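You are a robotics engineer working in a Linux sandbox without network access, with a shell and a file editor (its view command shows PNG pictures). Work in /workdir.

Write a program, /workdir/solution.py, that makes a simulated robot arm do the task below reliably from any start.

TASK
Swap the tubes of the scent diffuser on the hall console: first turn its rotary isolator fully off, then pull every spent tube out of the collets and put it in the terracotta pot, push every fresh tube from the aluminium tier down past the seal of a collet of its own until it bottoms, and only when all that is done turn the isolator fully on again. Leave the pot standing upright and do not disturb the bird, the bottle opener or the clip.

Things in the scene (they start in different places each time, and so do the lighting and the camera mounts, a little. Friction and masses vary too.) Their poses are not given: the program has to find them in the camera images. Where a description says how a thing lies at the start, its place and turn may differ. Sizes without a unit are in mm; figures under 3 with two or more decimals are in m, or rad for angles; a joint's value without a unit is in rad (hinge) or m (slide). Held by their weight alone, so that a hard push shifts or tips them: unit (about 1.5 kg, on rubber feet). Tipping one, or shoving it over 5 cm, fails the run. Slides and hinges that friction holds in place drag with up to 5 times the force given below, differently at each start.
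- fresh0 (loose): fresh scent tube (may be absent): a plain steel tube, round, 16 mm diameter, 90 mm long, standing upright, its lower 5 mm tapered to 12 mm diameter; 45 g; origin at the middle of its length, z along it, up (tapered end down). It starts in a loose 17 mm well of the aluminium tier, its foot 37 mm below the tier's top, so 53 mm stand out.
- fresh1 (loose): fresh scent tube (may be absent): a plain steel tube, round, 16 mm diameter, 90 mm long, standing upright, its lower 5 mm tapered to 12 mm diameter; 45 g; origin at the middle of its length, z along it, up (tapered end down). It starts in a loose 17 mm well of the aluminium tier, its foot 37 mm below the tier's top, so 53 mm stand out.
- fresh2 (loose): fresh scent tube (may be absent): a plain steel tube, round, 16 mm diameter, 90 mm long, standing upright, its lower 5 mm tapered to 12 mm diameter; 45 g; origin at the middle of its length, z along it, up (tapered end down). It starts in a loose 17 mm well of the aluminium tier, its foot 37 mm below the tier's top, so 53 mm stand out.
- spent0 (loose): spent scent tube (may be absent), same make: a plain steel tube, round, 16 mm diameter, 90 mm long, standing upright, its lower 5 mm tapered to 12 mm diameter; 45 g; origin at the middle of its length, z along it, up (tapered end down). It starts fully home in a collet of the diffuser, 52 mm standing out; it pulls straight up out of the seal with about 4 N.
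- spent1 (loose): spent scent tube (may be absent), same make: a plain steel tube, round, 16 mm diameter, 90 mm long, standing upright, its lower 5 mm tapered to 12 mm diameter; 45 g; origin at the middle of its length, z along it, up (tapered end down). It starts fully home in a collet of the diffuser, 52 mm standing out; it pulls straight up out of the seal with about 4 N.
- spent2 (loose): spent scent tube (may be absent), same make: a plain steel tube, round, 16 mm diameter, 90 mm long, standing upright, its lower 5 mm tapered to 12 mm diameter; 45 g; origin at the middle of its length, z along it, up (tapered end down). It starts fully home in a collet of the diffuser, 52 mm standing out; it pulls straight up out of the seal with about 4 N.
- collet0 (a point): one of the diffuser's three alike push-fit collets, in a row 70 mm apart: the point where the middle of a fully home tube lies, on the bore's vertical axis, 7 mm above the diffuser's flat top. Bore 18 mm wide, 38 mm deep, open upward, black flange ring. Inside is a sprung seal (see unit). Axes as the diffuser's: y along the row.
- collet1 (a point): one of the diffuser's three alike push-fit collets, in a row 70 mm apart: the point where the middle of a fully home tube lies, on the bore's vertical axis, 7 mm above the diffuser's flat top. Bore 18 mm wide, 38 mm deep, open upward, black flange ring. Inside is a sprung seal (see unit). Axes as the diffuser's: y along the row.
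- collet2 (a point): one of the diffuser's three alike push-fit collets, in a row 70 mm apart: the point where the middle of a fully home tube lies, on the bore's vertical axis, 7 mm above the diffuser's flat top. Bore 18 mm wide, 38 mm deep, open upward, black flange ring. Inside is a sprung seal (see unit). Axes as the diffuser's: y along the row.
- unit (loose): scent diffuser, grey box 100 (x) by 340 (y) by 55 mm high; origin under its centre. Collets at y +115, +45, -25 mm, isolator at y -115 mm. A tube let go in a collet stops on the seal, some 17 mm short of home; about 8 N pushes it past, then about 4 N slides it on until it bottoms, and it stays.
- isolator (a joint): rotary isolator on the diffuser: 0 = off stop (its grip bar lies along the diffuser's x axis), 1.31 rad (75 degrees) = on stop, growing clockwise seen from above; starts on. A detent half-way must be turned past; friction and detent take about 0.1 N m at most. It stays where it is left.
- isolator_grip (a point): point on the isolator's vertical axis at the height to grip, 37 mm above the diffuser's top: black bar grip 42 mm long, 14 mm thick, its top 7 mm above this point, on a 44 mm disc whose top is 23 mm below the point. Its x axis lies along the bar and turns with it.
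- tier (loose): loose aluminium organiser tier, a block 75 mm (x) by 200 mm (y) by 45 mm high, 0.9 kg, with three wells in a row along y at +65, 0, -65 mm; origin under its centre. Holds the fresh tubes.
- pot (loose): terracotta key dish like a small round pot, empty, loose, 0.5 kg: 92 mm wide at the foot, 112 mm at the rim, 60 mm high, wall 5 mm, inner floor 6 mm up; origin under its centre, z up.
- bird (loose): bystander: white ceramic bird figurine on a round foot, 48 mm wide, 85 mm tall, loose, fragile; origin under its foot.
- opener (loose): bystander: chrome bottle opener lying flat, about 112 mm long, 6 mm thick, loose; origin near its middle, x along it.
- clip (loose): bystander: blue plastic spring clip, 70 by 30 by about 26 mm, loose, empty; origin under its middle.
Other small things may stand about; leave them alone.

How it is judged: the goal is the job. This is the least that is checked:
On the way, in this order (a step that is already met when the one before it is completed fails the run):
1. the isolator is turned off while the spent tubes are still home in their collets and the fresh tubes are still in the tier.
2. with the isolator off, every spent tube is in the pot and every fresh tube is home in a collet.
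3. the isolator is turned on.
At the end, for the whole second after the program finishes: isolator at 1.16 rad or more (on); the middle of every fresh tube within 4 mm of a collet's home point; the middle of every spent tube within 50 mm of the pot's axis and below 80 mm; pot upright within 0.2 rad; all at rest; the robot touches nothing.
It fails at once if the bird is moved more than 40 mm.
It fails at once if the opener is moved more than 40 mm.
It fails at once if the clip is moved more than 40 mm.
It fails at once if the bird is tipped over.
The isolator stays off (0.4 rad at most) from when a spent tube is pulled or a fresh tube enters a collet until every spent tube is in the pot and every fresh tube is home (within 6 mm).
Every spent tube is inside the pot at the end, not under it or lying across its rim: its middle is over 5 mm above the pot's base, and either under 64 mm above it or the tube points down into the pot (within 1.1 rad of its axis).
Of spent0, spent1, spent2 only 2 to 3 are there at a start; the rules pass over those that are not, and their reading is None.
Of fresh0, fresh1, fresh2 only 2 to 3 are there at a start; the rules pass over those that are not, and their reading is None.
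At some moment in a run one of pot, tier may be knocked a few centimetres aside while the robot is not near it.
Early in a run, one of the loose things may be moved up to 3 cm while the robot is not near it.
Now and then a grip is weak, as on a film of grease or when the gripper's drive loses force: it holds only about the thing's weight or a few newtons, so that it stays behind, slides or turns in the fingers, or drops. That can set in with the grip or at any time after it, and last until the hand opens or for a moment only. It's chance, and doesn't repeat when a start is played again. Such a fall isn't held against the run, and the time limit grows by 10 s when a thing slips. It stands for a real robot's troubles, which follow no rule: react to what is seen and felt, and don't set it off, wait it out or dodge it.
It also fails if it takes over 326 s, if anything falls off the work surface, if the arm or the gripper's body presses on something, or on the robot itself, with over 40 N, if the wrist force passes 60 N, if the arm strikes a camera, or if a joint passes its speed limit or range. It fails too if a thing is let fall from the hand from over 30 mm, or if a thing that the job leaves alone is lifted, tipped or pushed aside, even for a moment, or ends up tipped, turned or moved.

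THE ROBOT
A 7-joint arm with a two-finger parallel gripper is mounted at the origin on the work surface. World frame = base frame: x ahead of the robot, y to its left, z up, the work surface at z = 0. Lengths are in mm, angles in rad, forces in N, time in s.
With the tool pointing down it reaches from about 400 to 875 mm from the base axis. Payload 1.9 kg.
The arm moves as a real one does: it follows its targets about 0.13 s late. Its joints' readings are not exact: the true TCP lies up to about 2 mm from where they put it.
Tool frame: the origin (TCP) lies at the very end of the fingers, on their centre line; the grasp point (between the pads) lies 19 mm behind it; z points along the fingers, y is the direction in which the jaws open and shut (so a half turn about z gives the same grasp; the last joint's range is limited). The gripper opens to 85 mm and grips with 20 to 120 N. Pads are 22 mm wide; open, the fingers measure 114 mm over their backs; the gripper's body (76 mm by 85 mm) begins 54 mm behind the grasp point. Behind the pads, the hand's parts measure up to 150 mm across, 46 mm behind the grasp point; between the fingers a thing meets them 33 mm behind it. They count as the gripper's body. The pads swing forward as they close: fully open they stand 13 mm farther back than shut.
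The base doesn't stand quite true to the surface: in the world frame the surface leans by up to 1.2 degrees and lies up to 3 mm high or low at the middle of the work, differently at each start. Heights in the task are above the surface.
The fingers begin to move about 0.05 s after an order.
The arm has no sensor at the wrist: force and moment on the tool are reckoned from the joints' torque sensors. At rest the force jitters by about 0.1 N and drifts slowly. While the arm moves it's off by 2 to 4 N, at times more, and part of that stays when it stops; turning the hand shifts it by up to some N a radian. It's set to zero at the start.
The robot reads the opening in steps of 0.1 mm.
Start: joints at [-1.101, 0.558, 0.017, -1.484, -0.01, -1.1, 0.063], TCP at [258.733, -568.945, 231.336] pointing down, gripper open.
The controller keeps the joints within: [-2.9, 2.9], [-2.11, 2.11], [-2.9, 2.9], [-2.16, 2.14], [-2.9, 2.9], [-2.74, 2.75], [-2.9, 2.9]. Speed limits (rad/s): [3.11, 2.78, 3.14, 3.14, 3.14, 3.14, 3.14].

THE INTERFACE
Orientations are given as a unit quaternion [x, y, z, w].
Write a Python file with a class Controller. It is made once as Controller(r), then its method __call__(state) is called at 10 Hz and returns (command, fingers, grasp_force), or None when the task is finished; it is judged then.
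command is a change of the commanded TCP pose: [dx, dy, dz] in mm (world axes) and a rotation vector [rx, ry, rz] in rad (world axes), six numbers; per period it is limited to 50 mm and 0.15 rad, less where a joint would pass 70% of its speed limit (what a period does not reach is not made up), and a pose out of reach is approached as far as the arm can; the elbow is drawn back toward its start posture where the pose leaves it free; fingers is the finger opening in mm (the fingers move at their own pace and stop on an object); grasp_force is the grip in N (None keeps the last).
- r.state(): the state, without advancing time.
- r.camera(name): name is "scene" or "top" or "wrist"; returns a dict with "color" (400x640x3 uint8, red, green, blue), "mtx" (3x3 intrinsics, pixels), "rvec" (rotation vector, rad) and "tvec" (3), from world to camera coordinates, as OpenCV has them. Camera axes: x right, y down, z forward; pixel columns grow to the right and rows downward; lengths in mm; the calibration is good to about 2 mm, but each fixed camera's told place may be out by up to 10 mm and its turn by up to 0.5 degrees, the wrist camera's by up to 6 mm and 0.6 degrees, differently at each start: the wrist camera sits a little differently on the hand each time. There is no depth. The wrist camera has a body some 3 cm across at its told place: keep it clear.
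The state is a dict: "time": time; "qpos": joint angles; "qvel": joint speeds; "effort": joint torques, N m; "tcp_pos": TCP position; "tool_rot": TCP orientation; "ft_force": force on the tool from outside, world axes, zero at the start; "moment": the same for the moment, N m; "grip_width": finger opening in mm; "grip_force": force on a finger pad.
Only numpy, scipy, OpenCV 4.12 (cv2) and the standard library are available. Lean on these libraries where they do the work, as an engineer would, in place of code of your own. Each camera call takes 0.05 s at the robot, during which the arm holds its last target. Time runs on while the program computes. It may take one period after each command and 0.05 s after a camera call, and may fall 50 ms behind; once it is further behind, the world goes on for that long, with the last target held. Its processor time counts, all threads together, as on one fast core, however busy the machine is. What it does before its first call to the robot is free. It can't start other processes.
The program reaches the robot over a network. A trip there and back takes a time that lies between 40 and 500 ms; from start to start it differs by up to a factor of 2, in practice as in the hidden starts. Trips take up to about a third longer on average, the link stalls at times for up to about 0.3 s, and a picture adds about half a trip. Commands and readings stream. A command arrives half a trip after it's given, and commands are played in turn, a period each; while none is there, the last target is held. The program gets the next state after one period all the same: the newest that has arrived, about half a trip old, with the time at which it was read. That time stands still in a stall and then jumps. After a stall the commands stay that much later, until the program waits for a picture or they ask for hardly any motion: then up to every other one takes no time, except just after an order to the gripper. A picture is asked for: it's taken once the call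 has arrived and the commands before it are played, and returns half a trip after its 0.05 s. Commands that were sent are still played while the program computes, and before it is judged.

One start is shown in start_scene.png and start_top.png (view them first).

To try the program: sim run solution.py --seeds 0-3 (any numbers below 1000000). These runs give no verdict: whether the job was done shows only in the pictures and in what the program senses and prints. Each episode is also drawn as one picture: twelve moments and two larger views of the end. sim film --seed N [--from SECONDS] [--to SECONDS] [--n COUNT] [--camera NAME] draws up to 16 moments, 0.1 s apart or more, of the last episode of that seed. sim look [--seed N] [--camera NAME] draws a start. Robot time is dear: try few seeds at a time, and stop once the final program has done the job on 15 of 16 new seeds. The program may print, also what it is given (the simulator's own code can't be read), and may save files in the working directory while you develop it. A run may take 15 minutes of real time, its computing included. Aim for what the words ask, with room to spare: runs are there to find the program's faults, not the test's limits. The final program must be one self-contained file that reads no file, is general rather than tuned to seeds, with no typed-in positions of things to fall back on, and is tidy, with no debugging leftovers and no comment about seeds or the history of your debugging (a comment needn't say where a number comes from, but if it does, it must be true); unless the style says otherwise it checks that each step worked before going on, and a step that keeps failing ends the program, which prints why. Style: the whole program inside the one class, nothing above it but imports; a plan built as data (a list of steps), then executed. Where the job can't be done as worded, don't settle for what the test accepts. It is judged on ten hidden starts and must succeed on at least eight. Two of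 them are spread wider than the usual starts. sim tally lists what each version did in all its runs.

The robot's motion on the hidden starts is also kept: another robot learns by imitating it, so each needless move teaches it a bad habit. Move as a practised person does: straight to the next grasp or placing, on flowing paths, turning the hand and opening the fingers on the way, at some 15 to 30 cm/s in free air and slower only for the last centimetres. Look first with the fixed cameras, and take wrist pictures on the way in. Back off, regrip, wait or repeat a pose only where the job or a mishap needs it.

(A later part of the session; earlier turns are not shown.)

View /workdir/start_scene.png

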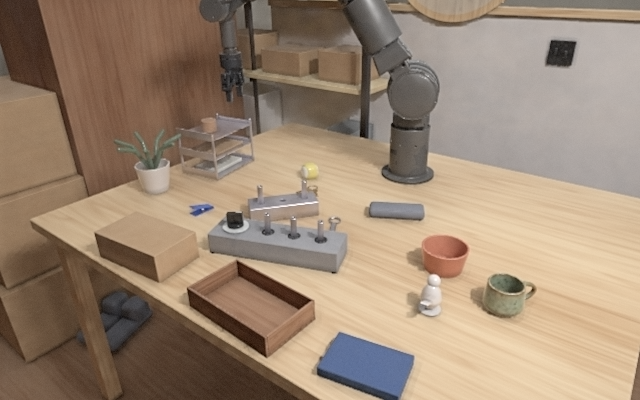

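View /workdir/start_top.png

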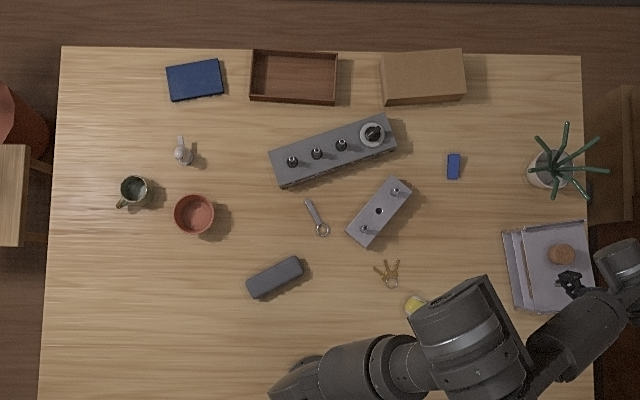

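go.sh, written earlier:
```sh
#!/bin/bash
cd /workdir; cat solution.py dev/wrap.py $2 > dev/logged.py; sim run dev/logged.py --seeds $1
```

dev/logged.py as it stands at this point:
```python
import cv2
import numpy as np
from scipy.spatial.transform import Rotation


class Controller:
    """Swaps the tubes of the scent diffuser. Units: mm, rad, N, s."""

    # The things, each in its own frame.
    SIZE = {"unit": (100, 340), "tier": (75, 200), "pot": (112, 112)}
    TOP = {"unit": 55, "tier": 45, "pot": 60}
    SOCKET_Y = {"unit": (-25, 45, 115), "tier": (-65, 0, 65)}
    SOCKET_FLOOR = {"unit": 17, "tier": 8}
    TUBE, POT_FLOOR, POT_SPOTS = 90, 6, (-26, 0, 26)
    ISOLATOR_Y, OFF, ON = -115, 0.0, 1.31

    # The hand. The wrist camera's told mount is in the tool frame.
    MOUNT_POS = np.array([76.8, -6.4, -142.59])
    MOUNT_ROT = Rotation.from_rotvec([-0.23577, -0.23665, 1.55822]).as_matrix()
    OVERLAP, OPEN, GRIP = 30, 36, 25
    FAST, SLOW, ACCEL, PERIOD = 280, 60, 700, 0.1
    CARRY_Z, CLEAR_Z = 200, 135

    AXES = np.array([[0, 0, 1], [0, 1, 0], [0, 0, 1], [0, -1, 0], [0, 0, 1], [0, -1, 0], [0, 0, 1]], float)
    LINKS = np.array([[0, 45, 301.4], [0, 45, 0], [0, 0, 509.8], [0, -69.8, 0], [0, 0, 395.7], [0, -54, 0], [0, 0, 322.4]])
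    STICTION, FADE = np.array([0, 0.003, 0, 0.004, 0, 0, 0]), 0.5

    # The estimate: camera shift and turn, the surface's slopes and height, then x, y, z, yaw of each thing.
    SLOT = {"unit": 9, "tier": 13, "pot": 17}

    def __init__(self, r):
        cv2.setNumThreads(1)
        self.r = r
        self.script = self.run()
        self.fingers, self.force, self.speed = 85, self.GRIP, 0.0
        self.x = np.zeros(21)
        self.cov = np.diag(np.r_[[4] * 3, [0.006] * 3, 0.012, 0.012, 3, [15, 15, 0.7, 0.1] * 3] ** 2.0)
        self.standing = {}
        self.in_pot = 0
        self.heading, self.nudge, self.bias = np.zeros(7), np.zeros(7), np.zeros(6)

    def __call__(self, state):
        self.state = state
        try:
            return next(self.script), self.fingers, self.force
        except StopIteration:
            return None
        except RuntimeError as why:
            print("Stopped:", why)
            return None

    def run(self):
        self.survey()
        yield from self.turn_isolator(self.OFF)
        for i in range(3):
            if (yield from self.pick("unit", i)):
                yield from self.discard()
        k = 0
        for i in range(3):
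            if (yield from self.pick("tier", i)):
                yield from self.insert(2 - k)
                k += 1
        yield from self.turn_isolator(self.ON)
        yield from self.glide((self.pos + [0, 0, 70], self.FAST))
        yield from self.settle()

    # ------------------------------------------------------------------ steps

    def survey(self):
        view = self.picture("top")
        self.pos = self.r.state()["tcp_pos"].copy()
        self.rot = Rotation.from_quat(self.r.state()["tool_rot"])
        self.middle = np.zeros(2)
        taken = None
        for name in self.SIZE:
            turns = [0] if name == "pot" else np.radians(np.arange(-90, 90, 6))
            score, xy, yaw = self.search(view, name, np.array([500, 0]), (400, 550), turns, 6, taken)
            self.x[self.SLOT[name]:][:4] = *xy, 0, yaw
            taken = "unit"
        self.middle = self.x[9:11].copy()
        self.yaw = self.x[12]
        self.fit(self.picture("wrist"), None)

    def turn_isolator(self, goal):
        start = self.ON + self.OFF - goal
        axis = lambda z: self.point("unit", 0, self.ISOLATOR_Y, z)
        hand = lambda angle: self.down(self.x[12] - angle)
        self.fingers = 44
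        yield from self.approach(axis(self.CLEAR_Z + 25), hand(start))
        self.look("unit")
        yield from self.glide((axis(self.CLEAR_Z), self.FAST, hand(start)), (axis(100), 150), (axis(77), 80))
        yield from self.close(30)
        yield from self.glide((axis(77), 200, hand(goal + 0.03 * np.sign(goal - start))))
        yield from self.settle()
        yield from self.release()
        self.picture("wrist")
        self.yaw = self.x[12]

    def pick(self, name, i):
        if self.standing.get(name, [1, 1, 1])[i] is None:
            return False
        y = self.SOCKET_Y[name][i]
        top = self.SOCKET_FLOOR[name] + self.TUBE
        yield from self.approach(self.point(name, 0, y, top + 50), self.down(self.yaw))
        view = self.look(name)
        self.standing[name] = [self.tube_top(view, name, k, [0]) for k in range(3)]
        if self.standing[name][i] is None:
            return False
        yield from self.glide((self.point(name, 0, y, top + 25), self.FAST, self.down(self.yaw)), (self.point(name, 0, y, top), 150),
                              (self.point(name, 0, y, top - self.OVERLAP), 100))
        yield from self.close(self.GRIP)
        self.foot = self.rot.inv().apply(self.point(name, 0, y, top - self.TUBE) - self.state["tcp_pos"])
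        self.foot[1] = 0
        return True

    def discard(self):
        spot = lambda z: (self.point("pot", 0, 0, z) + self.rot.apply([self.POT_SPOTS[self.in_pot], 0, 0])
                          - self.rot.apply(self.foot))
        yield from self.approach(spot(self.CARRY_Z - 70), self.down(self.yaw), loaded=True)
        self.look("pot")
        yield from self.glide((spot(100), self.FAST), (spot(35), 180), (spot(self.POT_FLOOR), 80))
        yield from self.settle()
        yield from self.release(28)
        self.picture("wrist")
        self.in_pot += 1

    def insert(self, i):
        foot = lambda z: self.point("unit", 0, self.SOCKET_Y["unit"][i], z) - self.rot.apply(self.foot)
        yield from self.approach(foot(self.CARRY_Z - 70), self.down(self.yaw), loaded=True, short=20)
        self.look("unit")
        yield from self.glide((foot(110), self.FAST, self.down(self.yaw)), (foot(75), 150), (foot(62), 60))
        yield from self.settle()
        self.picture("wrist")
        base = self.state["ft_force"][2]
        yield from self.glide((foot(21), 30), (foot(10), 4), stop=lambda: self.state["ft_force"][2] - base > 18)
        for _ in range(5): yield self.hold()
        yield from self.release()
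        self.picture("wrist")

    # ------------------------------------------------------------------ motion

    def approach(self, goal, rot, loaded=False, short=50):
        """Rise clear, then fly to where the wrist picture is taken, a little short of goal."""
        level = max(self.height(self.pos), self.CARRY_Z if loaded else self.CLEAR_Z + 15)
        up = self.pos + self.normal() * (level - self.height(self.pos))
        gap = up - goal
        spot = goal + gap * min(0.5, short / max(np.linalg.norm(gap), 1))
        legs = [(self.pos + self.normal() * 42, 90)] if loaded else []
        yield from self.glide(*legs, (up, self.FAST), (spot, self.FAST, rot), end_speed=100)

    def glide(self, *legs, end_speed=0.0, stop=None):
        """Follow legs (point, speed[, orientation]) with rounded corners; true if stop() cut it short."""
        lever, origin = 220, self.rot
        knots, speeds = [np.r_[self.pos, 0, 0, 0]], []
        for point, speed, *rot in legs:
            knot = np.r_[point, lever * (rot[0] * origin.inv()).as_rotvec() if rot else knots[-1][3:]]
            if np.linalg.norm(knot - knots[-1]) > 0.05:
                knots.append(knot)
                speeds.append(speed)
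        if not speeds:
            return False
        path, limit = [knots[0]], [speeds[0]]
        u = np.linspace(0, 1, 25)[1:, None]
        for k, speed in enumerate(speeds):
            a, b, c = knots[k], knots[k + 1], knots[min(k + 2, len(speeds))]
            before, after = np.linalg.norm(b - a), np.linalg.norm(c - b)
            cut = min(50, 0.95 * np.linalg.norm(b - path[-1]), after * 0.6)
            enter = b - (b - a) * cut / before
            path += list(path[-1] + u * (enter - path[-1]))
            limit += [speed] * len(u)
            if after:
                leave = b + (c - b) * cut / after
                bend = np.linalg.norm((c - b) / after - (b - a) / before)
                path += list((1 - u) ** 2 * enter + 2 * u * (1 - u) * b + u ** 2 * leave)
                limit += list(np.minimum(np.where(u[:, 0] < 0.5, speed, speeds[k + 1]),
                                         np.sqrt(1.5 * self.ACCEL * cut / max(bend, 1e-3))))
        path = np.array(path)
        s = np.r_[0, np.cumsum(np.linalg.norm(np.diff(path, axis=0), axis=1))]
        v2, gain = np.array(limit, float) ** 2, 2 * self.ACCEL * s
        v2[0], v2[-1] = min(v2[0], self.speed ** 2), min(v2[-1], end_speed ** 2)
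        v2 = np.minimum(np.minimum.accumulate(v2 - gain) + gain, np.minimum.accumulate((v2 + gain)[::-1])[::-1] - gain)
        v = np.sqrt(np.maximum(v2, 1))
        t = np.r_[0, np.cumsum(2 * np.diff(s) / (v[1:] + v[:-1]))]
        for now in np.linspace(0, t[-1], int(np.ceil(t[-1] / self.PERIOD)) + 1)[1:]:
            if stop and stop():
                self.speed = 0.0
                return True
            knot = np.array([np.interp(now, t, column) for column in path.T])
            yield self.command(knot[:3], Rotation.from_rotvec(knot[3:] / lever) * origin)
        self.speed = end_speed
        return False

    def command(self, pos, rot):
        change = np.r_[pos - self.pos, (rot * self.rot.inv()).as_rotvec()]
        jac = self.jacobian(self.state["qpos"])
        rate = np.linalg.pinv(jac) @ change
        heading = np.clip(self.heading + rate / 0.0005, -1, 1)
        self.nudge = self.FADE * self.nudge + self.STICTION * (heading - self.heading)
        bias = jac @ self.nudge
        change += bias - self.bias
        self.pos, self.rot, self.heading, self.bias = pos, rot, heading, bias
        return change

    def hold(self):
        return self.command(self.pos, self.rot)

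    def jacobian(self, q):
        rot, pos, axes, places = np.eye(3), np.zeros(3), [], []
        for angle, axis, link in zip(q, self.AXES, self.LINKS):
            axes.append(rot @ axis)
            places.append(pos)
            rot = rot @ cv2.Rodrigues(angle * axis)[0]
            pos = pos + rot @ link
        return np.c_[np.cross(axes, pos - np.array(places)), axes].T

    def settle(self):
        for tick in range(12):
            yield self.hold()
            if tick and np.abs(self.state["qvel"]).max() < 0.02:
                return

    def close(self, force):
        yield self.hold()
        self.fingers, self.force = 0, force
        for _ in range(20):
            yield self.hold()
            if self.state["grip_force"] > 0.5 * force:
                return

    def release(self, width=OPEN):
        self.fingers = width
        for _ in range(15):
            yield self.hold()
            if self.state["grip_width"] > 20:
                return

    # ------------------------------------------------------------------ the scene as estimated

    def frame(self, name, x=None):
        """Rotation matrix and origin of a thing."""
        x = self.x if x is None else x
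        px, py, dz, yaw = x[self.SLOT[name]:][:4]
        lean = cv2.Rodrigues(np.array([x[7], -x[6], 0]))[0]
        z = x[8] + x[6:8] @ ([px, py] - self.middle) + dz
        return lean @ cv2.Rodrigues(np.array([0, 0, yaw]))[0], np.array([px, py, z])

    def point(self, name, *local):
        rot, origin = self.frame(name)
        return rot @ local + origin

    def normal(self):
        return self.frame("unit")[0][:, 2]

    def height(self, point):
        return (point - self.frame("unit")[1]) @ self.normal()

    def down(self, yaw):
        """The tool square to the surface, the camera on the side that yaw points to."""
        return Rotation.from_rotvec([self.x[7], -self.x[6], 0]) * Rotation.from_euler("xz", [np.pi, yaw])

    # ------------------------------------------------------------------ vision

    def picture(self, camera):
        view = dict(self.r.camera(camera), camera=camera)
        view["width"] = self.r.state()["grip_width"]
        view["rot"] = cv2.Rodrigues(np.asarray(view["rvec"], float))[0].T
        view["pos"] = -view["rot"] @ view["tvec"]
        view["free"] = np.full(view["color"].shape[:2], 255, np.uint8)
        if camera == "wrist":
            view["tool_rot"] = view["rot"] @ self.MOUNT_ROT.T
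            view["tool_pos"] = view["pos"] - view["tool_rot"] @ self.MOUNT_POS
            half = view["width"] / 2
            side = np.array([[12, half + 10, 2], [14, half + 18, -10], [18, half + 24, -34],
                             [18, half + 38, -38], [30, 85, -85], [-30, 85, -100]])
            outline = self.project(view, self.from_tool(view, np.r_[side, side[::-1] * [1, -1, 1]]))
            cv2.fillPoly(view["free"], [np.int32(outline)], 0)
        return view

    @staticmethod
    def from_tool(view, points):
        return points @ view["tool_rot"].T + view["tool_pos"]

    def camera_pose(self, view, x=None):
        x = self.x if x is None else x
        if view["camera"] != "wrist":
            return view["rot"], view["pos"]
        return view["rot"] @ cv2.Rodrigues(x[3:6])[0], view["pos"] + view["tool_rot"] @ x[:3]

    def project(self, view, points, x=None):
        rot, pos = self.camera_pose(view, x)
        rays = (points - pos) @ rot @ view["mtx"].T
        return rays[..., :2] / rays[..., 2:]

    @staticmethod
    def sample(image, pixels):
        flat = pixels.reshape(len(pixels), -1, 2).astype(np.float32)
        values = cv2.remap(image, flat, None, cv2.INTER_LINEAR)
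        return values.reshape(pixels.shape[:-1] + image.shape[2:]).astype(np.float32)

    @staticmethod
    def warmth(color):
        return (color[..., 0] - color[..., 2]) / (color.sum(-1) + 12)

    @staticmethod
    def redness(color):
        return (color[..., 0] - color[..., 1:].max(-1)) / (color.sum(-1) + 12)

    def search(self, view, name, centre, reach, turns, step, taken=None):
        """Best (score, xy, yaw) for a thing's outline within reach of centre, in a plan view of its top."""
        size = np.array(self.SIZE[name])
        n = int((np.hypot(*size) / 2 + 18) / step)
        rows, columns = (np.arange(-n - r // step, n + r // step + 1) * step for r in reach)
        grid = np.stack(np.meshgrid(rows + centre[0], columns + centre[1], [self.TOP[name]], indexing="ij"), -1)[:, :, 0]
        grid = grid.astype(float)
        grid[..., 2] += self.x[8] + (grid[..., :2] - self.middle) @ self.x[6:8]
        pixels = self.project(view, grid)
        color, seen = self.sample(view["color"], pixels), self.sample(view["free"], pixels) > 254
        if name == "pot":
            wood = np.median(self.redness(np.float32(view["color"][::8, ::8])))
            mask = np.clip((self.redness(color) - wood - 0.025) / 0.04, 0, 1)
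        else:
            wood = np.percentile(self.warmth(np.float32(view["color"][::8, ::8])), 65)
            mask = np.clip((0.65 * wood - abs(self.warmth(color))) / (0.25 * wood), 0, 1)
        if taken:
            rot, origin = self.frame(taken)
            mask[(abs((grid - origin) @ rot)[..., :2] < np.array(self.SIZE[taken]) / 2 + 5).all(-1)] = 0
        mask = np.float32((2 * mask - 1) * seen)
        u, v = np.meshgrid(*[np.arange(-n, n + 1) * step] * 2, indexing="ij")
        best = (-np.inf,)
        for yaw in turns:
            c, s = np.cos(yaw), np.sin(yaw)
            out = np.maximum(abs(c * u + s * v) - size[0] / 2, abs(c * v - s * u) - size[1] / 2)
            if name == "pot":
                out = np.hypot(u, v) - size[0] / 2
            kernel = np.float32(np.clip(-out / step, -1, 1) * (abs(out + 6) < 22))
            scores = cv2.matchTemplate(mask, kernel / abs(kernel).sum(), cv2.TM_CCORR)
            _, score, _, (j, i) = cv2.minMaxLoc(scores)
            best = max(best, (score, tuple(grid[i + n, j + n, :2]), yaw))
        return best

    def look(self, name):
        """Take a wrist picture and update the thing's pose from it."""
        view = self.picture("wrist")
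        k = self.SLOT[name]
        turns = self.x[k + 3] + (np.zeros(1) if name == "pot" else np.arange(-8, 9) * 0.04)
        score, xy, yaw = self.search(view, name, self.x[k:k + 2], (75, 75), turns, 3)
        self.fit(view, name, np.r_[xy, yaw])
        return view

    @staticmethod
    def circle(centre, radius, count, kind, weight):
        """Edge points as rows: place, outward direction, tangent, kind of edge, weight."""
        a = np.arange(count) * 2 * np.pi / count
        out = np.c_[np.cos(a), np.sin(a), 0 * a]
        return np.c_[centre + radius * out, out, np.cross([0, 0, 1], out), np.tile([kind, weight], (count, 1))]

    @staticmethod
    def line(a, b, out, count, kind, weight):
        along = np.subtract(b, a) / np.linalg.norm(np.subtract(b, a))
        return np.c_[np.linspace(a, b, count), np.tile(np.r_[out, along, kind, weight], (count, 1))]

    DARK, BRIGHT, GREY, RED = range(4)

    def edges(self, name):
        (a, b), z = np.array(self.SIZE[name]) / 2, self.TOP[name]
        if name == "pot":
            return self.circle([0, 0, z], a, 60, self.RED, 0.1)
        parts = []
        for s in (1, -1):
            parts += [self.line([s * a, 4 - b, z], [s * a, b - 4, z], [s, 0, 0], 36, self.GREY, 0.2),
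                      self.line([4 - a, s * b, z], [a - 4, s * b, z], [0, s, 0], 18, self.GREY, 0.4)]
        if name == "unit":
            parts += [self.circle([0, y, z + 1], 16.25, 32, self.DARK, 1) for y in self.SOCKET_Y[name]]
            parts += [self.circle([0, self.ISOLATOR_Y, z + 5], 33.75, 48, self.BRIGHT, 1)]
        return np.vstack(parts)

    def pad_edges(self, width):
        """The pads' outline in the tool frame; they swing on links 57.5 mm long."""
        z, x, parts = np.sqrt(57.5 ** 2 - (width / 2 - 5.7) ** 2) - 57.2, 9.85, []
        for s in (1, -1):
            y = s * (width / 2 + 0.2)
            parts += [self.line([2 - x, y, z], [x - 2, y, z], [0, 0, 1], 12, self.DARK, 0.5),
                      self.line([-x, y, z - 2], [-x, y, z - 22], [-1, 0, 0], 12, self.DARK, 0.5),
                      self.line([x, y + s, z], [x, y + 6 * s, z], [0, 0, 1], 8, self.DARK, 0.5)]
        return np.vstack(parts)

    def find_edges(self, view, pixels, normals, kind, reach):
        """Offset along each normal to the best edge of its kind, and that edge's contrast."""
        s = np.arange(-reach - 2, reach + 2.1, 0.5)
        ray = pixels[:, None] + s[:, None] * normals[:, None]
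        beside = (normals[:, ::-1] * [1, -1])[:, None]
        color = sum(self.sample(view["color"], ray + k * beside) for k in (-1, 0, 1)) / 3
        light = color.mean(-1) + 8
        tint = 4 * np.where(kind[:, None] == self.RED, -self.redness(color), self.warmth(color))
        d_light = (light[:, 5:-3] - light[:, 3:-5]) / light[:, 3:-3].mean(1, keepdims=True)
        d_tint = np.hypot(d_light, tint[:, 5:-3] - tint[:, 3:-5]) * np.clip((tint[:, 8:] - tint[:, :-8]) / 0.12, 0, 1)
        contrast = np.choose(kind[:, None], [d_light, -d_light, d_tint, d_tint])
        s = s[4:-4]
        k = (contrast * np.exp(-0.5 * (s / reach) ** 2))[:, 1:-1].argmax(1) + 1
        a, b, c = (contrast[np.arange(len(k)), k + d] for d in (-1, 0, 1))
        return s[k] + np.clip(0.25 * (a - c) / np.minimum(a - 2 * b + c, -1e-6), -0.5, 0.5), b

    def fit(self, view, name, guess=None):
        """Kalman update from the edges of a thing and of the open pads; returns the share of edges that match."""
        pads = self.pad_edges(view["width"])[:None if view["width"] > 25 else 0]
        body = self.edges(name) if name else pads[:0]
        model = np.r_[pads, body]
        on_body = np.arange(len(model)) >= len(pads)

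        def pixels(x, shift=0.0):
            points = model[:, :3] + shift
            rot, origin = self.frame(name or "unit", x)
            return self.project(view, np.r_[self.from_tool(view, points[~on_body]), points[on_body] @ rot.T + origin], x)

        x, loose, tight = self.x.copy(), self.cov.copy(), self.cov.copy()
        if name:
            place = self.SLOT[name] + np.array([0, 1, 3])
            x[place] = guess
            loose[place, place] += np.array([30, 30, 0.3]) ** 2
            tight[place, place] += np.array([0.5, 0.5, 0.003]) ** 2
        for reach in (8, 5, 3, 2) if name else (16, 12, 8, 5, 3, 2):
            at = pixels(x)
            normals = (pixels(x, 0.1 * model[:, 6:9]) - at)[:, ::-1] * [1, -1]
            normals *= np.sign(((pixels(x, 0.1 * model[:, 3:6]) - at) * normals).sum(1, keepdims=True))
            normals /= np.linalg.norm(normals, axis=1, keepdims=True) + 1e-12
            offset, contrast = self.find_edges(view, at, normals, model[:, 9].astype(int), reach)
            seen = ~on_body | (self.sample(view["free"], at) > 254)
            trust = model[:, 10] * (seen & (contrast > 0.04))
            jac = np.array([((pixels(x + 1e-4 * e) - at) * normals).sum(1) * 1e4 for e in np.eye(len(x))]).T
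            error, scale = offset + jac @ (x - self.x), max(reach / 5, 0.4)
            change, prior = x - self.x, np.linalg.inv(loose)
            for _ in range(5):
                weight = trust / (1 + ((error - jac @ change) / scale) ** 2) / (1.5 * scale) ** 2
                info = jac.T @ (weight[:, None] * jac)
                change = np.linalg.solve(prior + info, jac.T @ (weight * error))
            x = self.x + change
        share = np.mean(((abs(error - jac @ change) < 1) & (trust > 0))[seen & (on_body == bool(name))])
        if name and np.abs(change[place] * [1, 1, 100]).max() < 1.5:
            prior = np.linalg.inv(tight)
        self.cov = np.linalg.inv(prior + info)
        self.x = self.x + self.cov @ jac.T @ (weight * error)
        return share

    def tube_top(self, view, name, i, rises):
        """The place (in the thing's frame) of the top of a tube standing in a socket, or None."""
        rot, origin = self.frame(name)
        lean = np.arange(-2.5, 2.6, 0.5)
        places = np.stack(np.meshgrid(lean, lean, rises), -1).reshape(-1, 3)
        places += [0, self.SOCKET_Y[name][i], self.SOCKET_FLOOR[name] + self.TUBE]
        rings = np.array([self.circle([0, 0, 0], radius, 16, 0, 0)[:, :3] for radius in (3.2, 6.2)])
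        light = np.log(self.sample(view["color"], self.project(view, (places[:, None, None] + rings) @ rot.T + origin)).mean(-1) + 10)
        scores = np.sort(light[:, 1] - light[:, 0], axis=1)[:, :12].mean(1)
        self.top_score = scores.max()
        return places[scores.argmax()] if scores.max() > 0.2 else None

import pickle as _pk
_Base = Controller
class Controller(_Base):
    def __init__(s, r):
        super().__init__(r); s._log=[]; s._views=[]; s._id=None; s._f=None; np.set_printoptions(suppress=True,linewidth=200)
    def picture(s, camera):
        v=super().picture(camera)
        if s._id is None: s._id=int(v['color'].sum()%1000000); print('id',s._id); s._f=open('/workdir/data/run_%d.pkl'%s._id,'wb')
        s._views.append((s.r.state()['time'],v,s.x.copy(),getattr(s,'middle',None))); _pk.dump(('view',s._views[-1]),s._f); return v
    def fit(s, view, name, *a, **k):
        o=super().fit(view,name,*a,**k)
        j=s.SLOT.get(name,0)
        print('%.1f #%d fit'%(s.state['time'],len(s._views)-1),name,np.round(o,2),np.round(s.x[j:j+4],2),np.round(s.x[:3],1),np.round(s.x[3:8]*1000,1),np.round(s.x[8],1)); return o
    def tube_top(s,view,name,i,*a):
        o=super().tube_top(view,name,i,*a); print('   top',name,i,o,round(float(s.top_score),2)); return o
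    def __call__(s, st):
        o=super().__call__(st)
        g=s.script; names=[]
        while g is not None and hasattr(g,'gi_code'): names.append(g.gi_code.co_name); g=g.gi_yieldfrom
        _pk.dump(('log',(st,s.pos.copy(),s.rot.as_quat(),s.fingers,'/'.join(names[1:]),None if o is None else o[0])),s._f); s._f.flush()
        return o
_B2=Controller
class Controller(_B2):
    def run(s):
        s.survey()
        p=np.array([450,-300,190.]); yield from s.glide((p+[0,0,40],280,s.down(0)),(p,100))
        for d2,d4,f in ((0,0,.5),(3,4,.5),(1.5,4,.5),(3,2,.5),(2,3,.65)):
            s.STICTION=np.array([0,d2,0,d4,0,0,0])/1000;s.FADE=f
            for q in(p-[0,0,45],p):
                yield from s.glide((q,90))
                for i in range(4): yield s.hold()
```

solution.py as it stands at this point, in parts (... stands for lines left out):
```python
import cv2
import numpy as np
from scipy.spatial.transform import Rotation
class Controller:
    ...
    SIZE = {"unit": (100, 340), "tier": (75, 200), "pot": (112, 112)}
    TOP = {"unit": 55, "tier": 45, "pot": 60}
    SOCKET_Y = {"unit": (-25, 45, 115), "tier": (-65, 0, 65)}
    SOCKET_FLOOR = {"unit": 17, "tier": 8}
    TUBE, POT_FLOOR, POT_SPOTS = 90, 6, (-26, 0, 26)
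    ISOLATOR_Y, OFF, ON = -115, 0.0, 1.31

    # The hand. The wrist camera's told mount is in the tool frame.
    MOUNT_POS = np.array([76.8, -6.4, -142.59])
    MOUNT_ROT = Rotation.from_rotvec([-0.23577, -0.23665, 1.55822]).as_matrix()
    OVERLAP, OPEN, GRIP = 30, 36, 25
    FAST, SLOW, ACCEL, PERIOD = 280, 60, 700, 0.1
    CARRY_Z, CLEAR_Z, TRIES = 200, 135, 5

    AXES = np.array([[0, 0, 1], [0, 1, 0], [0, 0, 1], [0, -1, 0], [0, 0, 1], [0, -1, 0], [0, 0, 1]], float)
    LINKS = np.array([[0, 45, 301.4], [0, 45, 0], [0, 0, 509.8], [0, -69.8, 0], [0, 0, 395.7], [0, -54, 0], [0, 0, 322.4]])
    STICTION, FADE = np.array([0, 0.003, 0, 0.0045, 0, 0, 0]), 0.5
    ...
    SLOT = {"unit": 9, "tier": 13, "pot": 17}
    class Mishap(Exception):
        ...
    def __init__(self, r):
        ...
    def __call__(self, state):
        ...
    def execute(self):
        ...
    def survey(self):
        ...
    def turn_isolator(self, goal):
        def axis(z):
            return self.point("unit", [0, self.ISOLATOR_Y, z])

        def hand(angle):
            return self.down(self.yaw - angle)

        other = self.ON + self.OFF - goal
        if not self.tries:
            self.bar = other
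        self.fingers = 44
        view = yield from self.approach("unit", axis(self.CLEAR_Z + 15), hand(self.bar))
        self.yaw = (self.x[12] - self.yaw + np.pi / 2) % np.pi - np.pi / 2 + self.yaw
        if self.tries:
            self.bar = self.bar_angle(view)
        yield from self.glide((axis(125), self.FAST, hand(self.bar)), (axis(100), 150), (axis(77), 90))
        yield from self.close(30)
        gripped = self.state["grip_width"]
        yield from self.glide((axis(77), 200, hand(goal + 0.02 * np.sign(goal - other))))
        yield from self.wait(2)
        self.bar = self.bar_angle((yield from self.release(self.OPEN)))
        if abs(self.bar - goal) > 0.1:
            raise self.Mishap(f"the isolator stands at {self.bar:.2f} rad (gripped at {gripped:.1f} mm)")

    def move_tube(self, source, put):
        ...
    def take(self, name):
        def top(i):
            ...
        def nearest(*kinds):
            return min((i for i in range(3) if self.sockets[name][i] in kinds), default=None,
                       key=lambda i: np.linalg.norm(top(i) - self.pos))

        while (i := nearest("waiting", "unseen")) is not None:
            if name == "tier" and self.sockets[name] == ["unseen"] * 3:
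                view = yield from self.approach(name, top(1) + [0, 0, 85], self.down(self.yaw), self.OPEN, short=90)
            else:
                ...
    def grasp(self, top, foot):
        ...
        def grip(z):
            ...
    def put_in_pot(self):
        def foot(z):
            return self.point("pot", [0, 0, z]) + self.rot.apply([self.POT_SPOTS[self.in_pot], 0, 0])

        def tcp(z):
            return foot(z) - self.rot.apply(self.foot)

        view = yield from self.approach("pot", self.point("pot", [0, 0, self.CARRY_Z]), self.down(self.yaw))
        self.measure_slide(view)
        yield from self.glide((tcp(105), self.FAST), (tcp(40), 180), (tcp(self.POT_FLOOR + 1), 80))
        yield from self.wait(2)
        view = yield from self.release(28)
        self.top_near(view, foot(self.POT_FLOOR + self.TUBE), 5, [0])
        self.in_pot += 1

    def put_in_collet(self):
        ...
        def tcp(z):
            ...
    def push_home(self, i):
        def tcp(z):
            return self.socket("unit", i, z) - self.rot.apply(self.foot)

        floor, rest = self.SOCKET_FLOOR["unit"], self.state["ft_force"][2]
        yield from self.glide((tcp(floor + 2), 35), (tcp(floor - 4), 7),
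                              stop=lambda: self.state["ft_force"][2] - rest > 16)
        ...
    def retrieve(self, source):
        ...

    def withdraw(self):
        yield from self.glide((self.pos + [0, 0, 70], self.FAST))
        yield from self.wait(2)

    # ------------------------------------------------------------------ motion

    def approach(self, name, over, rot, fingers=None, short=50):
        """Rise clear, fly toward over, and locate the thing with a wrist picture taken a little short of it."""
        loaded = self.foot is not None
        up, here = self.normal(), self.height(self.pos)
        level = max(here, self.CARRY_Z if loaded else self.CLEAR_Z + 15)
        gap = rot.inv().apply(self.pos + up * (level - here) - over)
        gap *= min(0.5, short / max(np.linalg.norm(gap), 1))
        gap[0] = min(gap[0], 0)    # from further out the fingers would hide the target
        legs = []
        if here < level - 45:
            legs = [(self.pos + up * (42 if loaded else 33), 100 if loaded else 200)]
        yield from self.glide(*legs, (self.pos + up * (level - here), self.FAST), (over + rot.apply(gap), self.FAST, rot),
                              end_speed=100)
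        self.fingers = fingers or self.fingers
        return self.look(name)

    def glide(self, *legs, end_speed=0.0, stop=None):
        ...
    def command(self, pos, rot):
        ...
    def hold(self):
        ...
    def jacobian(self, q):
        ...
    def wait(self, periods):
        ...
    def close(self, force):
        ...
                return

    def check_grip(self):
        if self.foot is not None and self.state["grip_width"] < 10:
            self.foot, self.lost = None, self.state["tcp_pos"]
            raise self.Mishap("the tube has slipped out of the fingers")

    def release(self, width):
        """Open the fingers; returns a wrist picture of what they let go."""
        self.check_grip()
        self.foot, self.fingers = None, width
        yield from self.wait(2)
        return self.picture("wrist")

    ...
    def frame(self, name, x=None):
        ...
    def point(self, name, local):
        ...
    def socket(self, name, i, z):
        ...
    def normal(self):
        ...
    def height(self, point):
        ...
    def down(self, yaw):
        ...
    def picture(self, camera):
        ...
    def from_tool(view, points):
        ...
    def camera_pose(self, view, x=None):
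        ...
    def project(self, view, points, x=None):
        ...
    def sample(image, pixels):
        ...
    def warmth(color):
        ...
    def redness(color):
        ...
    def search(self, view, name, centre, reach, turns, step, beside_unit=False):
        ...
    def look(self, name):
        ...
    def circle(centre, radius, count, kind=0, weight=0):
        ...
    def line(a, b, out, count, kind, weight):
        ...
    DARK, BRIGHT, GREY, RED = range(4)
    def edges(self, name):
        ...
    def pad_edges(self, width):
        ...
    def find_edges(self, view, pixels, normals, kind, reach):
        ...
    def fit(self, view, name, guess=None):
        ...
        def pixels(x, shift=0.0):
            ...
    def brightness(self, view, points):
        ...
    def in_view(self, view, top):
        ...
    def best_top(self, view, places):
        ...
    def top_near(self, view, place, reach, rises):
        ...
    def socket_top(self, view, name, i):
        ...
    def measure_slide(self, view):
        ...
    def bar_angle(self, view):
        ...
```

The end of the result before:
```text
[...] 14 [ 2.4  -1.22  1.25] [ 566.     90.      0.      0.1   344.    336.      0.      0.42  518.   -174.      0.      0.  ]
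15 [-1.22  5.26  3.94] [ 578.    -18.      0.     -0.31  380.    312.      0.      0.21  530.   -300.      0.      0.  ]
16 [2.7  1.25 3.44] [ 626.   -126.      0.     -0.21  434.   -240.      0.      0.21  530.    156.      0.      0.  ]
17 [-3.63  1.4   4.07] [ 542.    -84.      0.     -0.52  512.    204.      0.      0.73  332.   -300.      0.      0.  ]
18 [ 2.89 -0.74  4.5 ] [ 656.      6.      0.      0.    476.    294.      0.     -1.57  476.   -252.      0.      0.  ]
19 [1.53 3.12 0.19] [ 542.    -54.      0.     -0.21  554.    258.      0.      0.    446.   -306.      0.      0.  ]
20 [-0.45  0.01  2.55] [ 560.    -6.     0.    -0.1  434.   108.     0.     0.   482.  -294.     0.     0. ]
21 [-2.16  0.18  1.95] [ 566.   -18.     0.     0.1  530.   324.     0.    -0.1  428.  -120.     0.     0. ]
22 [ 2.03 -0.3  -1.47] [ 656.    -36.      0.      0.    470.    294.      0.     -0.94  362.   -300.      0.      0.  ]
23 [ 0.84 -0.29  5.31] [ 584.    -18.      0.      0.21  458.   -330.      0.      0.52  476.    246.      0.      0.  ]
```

```bash
cd /workdir; python3 - <<'E'
s=open('solution.py').read()
s=s.replace("= 30, 36, 25","= 30, 34, 25").replace("self.down(self.yaw), self.OPEN","self.down(self.yaw)").replace("fingers=None, ","").replace("        self.fingers = fingers or self.fingers\n","").replace("        self.fingers = 44\n","        self.fingers = self.OPEN\n")
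s=s.replace("self.release(self.OPEN)","self.release()").replace("self.release(28)","self.release()").replace("def release(self, width)","def release(self)").replace("None, width","None, self.OPEN")
open('solution.py','w').write(s)
E
time dev/go.sh 2-4
```

```text
seed 2: ran (62.73 s)
  peaks (forces smoothed over 0.04 s; joint_speed as a share of its limit): {'wrist_N': 40.42, 'joint_speed': 0.23}
  printed:
    id 254301
    0.0 #1 fit None 1.0 0 [ 4.15 -0.41 -0.32  0.  ] [ 4.1 -0.4 -0.3] [ 0.4 -1.5 -4.3  0.   0. ] 0.0
    2.7 #2 fit unit 0.97 0.32 [574.01   3.74   0.01  -0.16] [ 4.1 -0.3 -0.4] [ 0.5 -2.1 -4.4  3.1  7.2] 0.1
       bar -0.005 1.12
    7.4 #4 fit unit 0.86 0.84 [573.96   4.87   0.01  -0.16] [ 4.4 -0.6 -0.2] [-1.6 -0.9 -4.8 -2.7 15.4] 0.2
       top unit 0 [-0.5  0.3 -0. ] 0.93
       top unit 1 [-0.8  0.4 -0. ] 1.12
       top unit 2 [-0.9  0.4 -0. ] 1.04
    10.7 #5 fit pot 0.41 0.72 [420.13 137.96  -0.01   0.  ] [ 4.4 -0.6 -0.2] [-1.5 -0.9 -4.8 -2.6 15.4] 0.2
       slide 1.0 0.41 [ 0.2  0.  60. ]
    14.1 #7 fit unit 0.93 0.82 [574.81   4.4    0.01  -0.16] [ 4.3 -0.5 -0.3] [-1.2 -1.1 -3.4 -1.5 14.8] 0.2
       top unit 1 [-0.6  0.3 -0. ] 0.75
       top unit 2 [-0.6  0.6 -0. ] 0.78
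    17.4 #8 fit pot 0.42 0.7 [419.74 138.01  -0.01   0.  ] [ 4.3 -0.5 -0.3] [-1.2 -1.  -3.5 -1.4 14.7] 0.2
       slide -1.6 0.38 [ 0.3  0.  60. ]
    20.8 #10 fit unit 0.9 0.96 [573.41   2.9    0.01  -0.15] [ 4.3 -0.5 -0.3] [-1.3 -1.1 -2.9  0.3 14.7] 0.2
       top unit 1 [-0.6  0.6 -0. ] 0.73
    23.9 #11 fit pot 0.45 0.67 [417.52 139.25  -0.02   0.  ] [ 4.3 -0.5 -0.3] [-1.2 -1.1 -3.   0.5 14.6] 0.2
       slide -1.3 0.43 [ 0.3  0.  60. ]
    28.0 #13 fit tier 0.96 0.85 [ 471.67 -295.23   -0.32    1.32] [ 4.3 -0.4 -0.3] [-0.8 -1.6 -2.9  1.6 15.3] -0.1
       top tier 0 [-0.4  0.4  0. ] 0.71
       top tier 1 [-1.   0.7  0. ] 0.76
    31.9 #14 fit unit 0.94 0.98 [573.17   4.1    0.33  -0.15] [ 4.2 -0.4 -0.4] [-0.5 -1.5 -2.9  1.4 15.2] -0.0
       slide -2.8 0.40 [ 0.4 -0.  60.3]
       top unit 0 [-0.6  0.5 -0. ] 0.7
    37.5 #16 fit tier 0.96 0.45 [ 471.02 -294.22   -0.17    1.33] [ 4.3 -0.5 -0.3] [-1.3 -1.2 -3.   1.3 15. ] 0.1
       top tier 0 [-0.6  0.4  0. ] 0.76
    41.5 #17 fit unit 0.91 0.96 [572.62   4.24   0.19  -0.15] [ 4.4 -0.5 -0.3] [-1.5 -1.1 -3.1  1.2 14.9] 0.1
       slide -1.3 0.39 [ 0.2 -0.  60.2]
       top unit 1 [-0.3  0.3 -0. ] 0.7
    47.3 #19 fit tier 0.87 0.85 [ 470.69 -294.38   -0.24    1.32] [ 4.4 -0.5 -0.3] [-1.5 -1.1 -3.3  1.  15.1] 0.0
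       top tier 2 [-0.6  0.4  0. ] 0.8
    51.4 #20 fit unit 0.87 0.97 [572.72   4.22   0.27  -0.15] [ 4.4 -0.5 -0.3] [-1.9 -0.9 -3.2  0.9 14.9] -0.0
       slide -1.5 0.35 [ 0.2 -0.  60.3]
       top unit 2 [-1.   0.4 -0. ] 0.73
    56.5 #22 fit unit 0.86 0.84 [572.53   2.68   0.27  -0.15] [ 4.4 -0.5 -0.3] [-2.  -1.  -3.2  1.  14.9] 0.0
       bar 1.315 0.61
seed 3: ran (66.03 s)
  peaks (forces smoothed over 0.04 s; joint_speed as a share of its limit): {'wrist_N': 40.17, 'joint_speed': 0.25}
  printed:
    id 968702
    0.0 #1 fit None 1.0 0 [-0.78 -0.06  2.9   0.  ] [-0.8 -0.1  2.9] [0.3 2.3 3.3 0.  0. ] 0.0
    2.8 #2 fit unit 0.97 0.3 [687.12  35.02   0.17   0.18] [-0.8 -0.3  3. ] [-0.2  3.9  3.   3.8  4.5] 3.2
       bar -0.012 1.00
    7.5 #4 fit unit 0.86 0.82 [687.73  35.55   0.12   0.18] [-0.8 -0.5  3. ] [-0.2  4.8  2.7 10.3  6.5] 2.1
       top unit 0 [ 0.   0.2 -0. ] 1.05
       top unit 1 [-0.4  0.3  0. ] 1.06
       top unit 2 [-0.3  0.6  0. ] 1.12
    11.6 #5 fit pot 0.42 0.87 [354.53 326.96  -0.01   0.  ] [-0.8 -0.5  3. ] [-0.2  4.8  2.6 10.6  6.5] 2.1
       slide 1.5 0.47 [-0.  0. 60.]
    15.6 #7 fit unit 0.94 0.72 [688.13  35.45   0.11   0.18] [-0.8 -0.7  2.9] [ 0.   6.3  3.2 11.3  5.1] 1.9
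       top unit 1 [-0.5  1.   0. ] 0.72
       top unit 2 [-0.4  0.6  0. ] 0.86
    19.6 #8 fit pot 0.43 0.78 [351.11 328.81  -0.03   0.  ] [-0.8 -0.7  2.9] [ 0.   6.3  3.2 11.7  5.1] 1.9
       slide -0.4 0.46 [ 0.2  0.  60. ]
    23.7 #10 fit unit 0.91 0.92 [687.04  34.09   0.12   0.18] [-0.8 -0.7  3. ] [-0.1  6.4  3.6 12.2  4.6] 1.9
       top unit 1 [-0.5  0.5  0. ] 0.81
    27.8 #11 fit pot 0.39 0.81 [350.58 329.27  -0.06   0.  ] [-0.8 -0.7  2.9] [-0.1  6.4  3.6 12.6  4.6] 1.9
       slide -1.7 0.37 [ 0.3  0.  60. ]
    32.1 #13 fit tier 0.67 0.8 [ 485.64 -136.24   -0.22   -1.26] [-0.9 -0.7  2.9] [ 0.5  6.1  3.5 14.2  5.3] 1.7
       top tier 1 [ 1.1  0.3 -0. ] 0.71
       top tier 2 [ 0.9 -0.2  0. ] 0.76
    35.6 #14 fit unit 0.97 0.98 [686.71  34.09   0.34   0.18] [-1.  -0.6  2.8] [ 1.3  5.7  3.9 14.9  5.9] 1.8
       slide 0.2 0.54 [-0.2 -0.  60.3]
       top unit 0 [-2.9 -1.2  0. ] 0.87
    40.9 #16 fit tier 0.82 0.28 [468.01 -82.2   -0.25  -1.25] [-1.  -0.6  2.8] [ 1.3  5.6  3.9 15.   6. ] 1.7
    40.9 s, fit a fresh tube: the next tube in the tier cannot be seen
    41.4 #17 fit tier 0.71 0.36 [467.35 -80.28  -0.34  -1.25] [-1.  -0.6  2.8] [ 1.4  5.6  3.8 15.4  6.2] 1.7
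    41.4 s, fit a fresh tube: the next tube in the tier cannot be seen
    41.9 #18 fit tier 0.7 0.37 [467.88 -81.92  -0.41  -1.25] [-1.  -0.6  2.8] [ 1.5  5.5  3.7 15.7  6.3] 1.6
       top tier 2 [-0.4  0.1 -0. ] 0.95
    45.0 #19 fit unit 0.95 0.99 [686.72  34.18   0.51   0.18] [-1.  -0.6  2.8] [ 1.5  5.6  3.6 15.9  6.3] 1.6
       slide -0.3 0.57 [ 0.   0.  60.5]
       top unit 1 [-1.4  0.9  0. ] 0.77
    50.5 #21 fit tier 0.61 0.76 [467.32 -79.87  -0.59  -1.25] [-1.1 -0.5  2.7] [ 2.   5.4  3.5 17.1  6.8] 1.5
    50.5 s, fit a fresh tube: the next tube in the tier cannot be seen
    51.0 #22 fit tier 0.58 0.75 [467.46 -80.45  -0.79  -1.25] [-1.2 -0.5  2.7] [ 2.7  5.2  3.4 17.9  7.2] 1.3
       top tier 0 [ 1.3 -0.3  0. ] 0.84
    54.6 #23 fit unit 0.88 0.99 [687.03  34.31   0.84   0.18] [-1.2 -0.5  2.7] [ 2.6  5.4  3.4 17.9  7. ] 1.3
       slide -2.8 0.60 [ 0.1 -0.  60.8]
       top unit 2 [-1.2 -1.2  0. ] 0.79
    59.8 #25 fit unit 0.9 0.81 [686.86  34.03   0.85   0.18] [-1.2 -0.5  2.7] [ 2.6  5.4  3.5 17.8  7.1] 1.3
       bar 1.315 0.97
seed 4: ran (26.97 s)
  peaks (forces smoothed over 0.04 s; joint_speed as a share of its limit): {'wrist_N': 40.19, 'joint_speed': 0.23}
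  printed:
    id 740497
    0.0 #1 fit None 1.0 0 [-1.18  0.01 -4.3  -0.  ] [-1.2  0.  -4.3] [-1.3  2.3  5.3  0.   0. ] 0.0
    2.9 #2 fit unit 0.97 0.27 [612.94  76.13   0.12  -0.34] [-1.3  0.1 -4.4] [-0.6  2.1  5.7 -1.4 -2.9] 2.2
       bar -0.012 0.96
    7.8 #4 fit unit 0.9 0.8 [612.82  76.01   0.12  -0.34] [-1.5  0.2 -4.5] [ 1.2  1.6  6.1 -9.2  0.9] 2.2
       top unit 0 [-0.2  0.6 -0. ] 1.04
       top unit 1 [0.2 0.3 0. ] 1.2
       top unit 2 [-0.   0.1 -0. ] 1.22
    11.7 #5 fit pot 0.58 0.92 [446.59 300.04  -0.14   0.  ] [-1.6  0.1 -4.5] [ 1.6  2.   6.1 -6.9 -0.3] 2.0
       slide -0.8 0.31 [ 0.1  0.  60. ]
    15.4 #7 fit unit 0.96 0.81 [613.07  75.87   0.22  -0.34] [-1.5 -0.1 -4.5] [ 1.3  3.4  6.7 -7.1 -2.6] 1.9
       top unit 1 [0.3 0.8 0. ] 0.69
       top unit 2 [0.3 0.8 0. ] 0.73
    19.0 #8 fit pot 0.71 0.69 [446.36 299.75  -0.16   0.  ] [-1.6 -0.1 -4.5] [ 1.4  3.4  6.7 -6.7 -2.8] 1.9
       slide 0.2 0.33 [-0.1  0.  60. ]
    22.6 #10 fit unit 0.94 0.98 [612.05  75.8    0.27  -0.34] [-1.6 -0.1 -4.5] [ 1.4  3.4  7.2 -7.1 -3. ] 1.9
       top unit 1 [0.2 0.6 0. ] 0.69
    25.0 s, put a spent tube in the pot: the tube has slipped out of the fingers
    25.1 s, put a spent tube in the pot: lost
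    25.2 s, put a spent tube in the pot: lost
    25.3 s, put a spent tube in the pot: lost
    25.4 s, put a spent tube in the pot: lost
    Stopped: could not put a spent tube in the pot in 5 tries.
seed 2 drawn, picture: /workdir/pics/film_34_2.png
seed 3 drawn, picture: /workdir/pics/film_34_3.png
seed 4 drawn, picture: /workdir/pics/film_34_4.png
3 run

real	6m24.965s
user	0m0.079s
sys	0m0.042s
```

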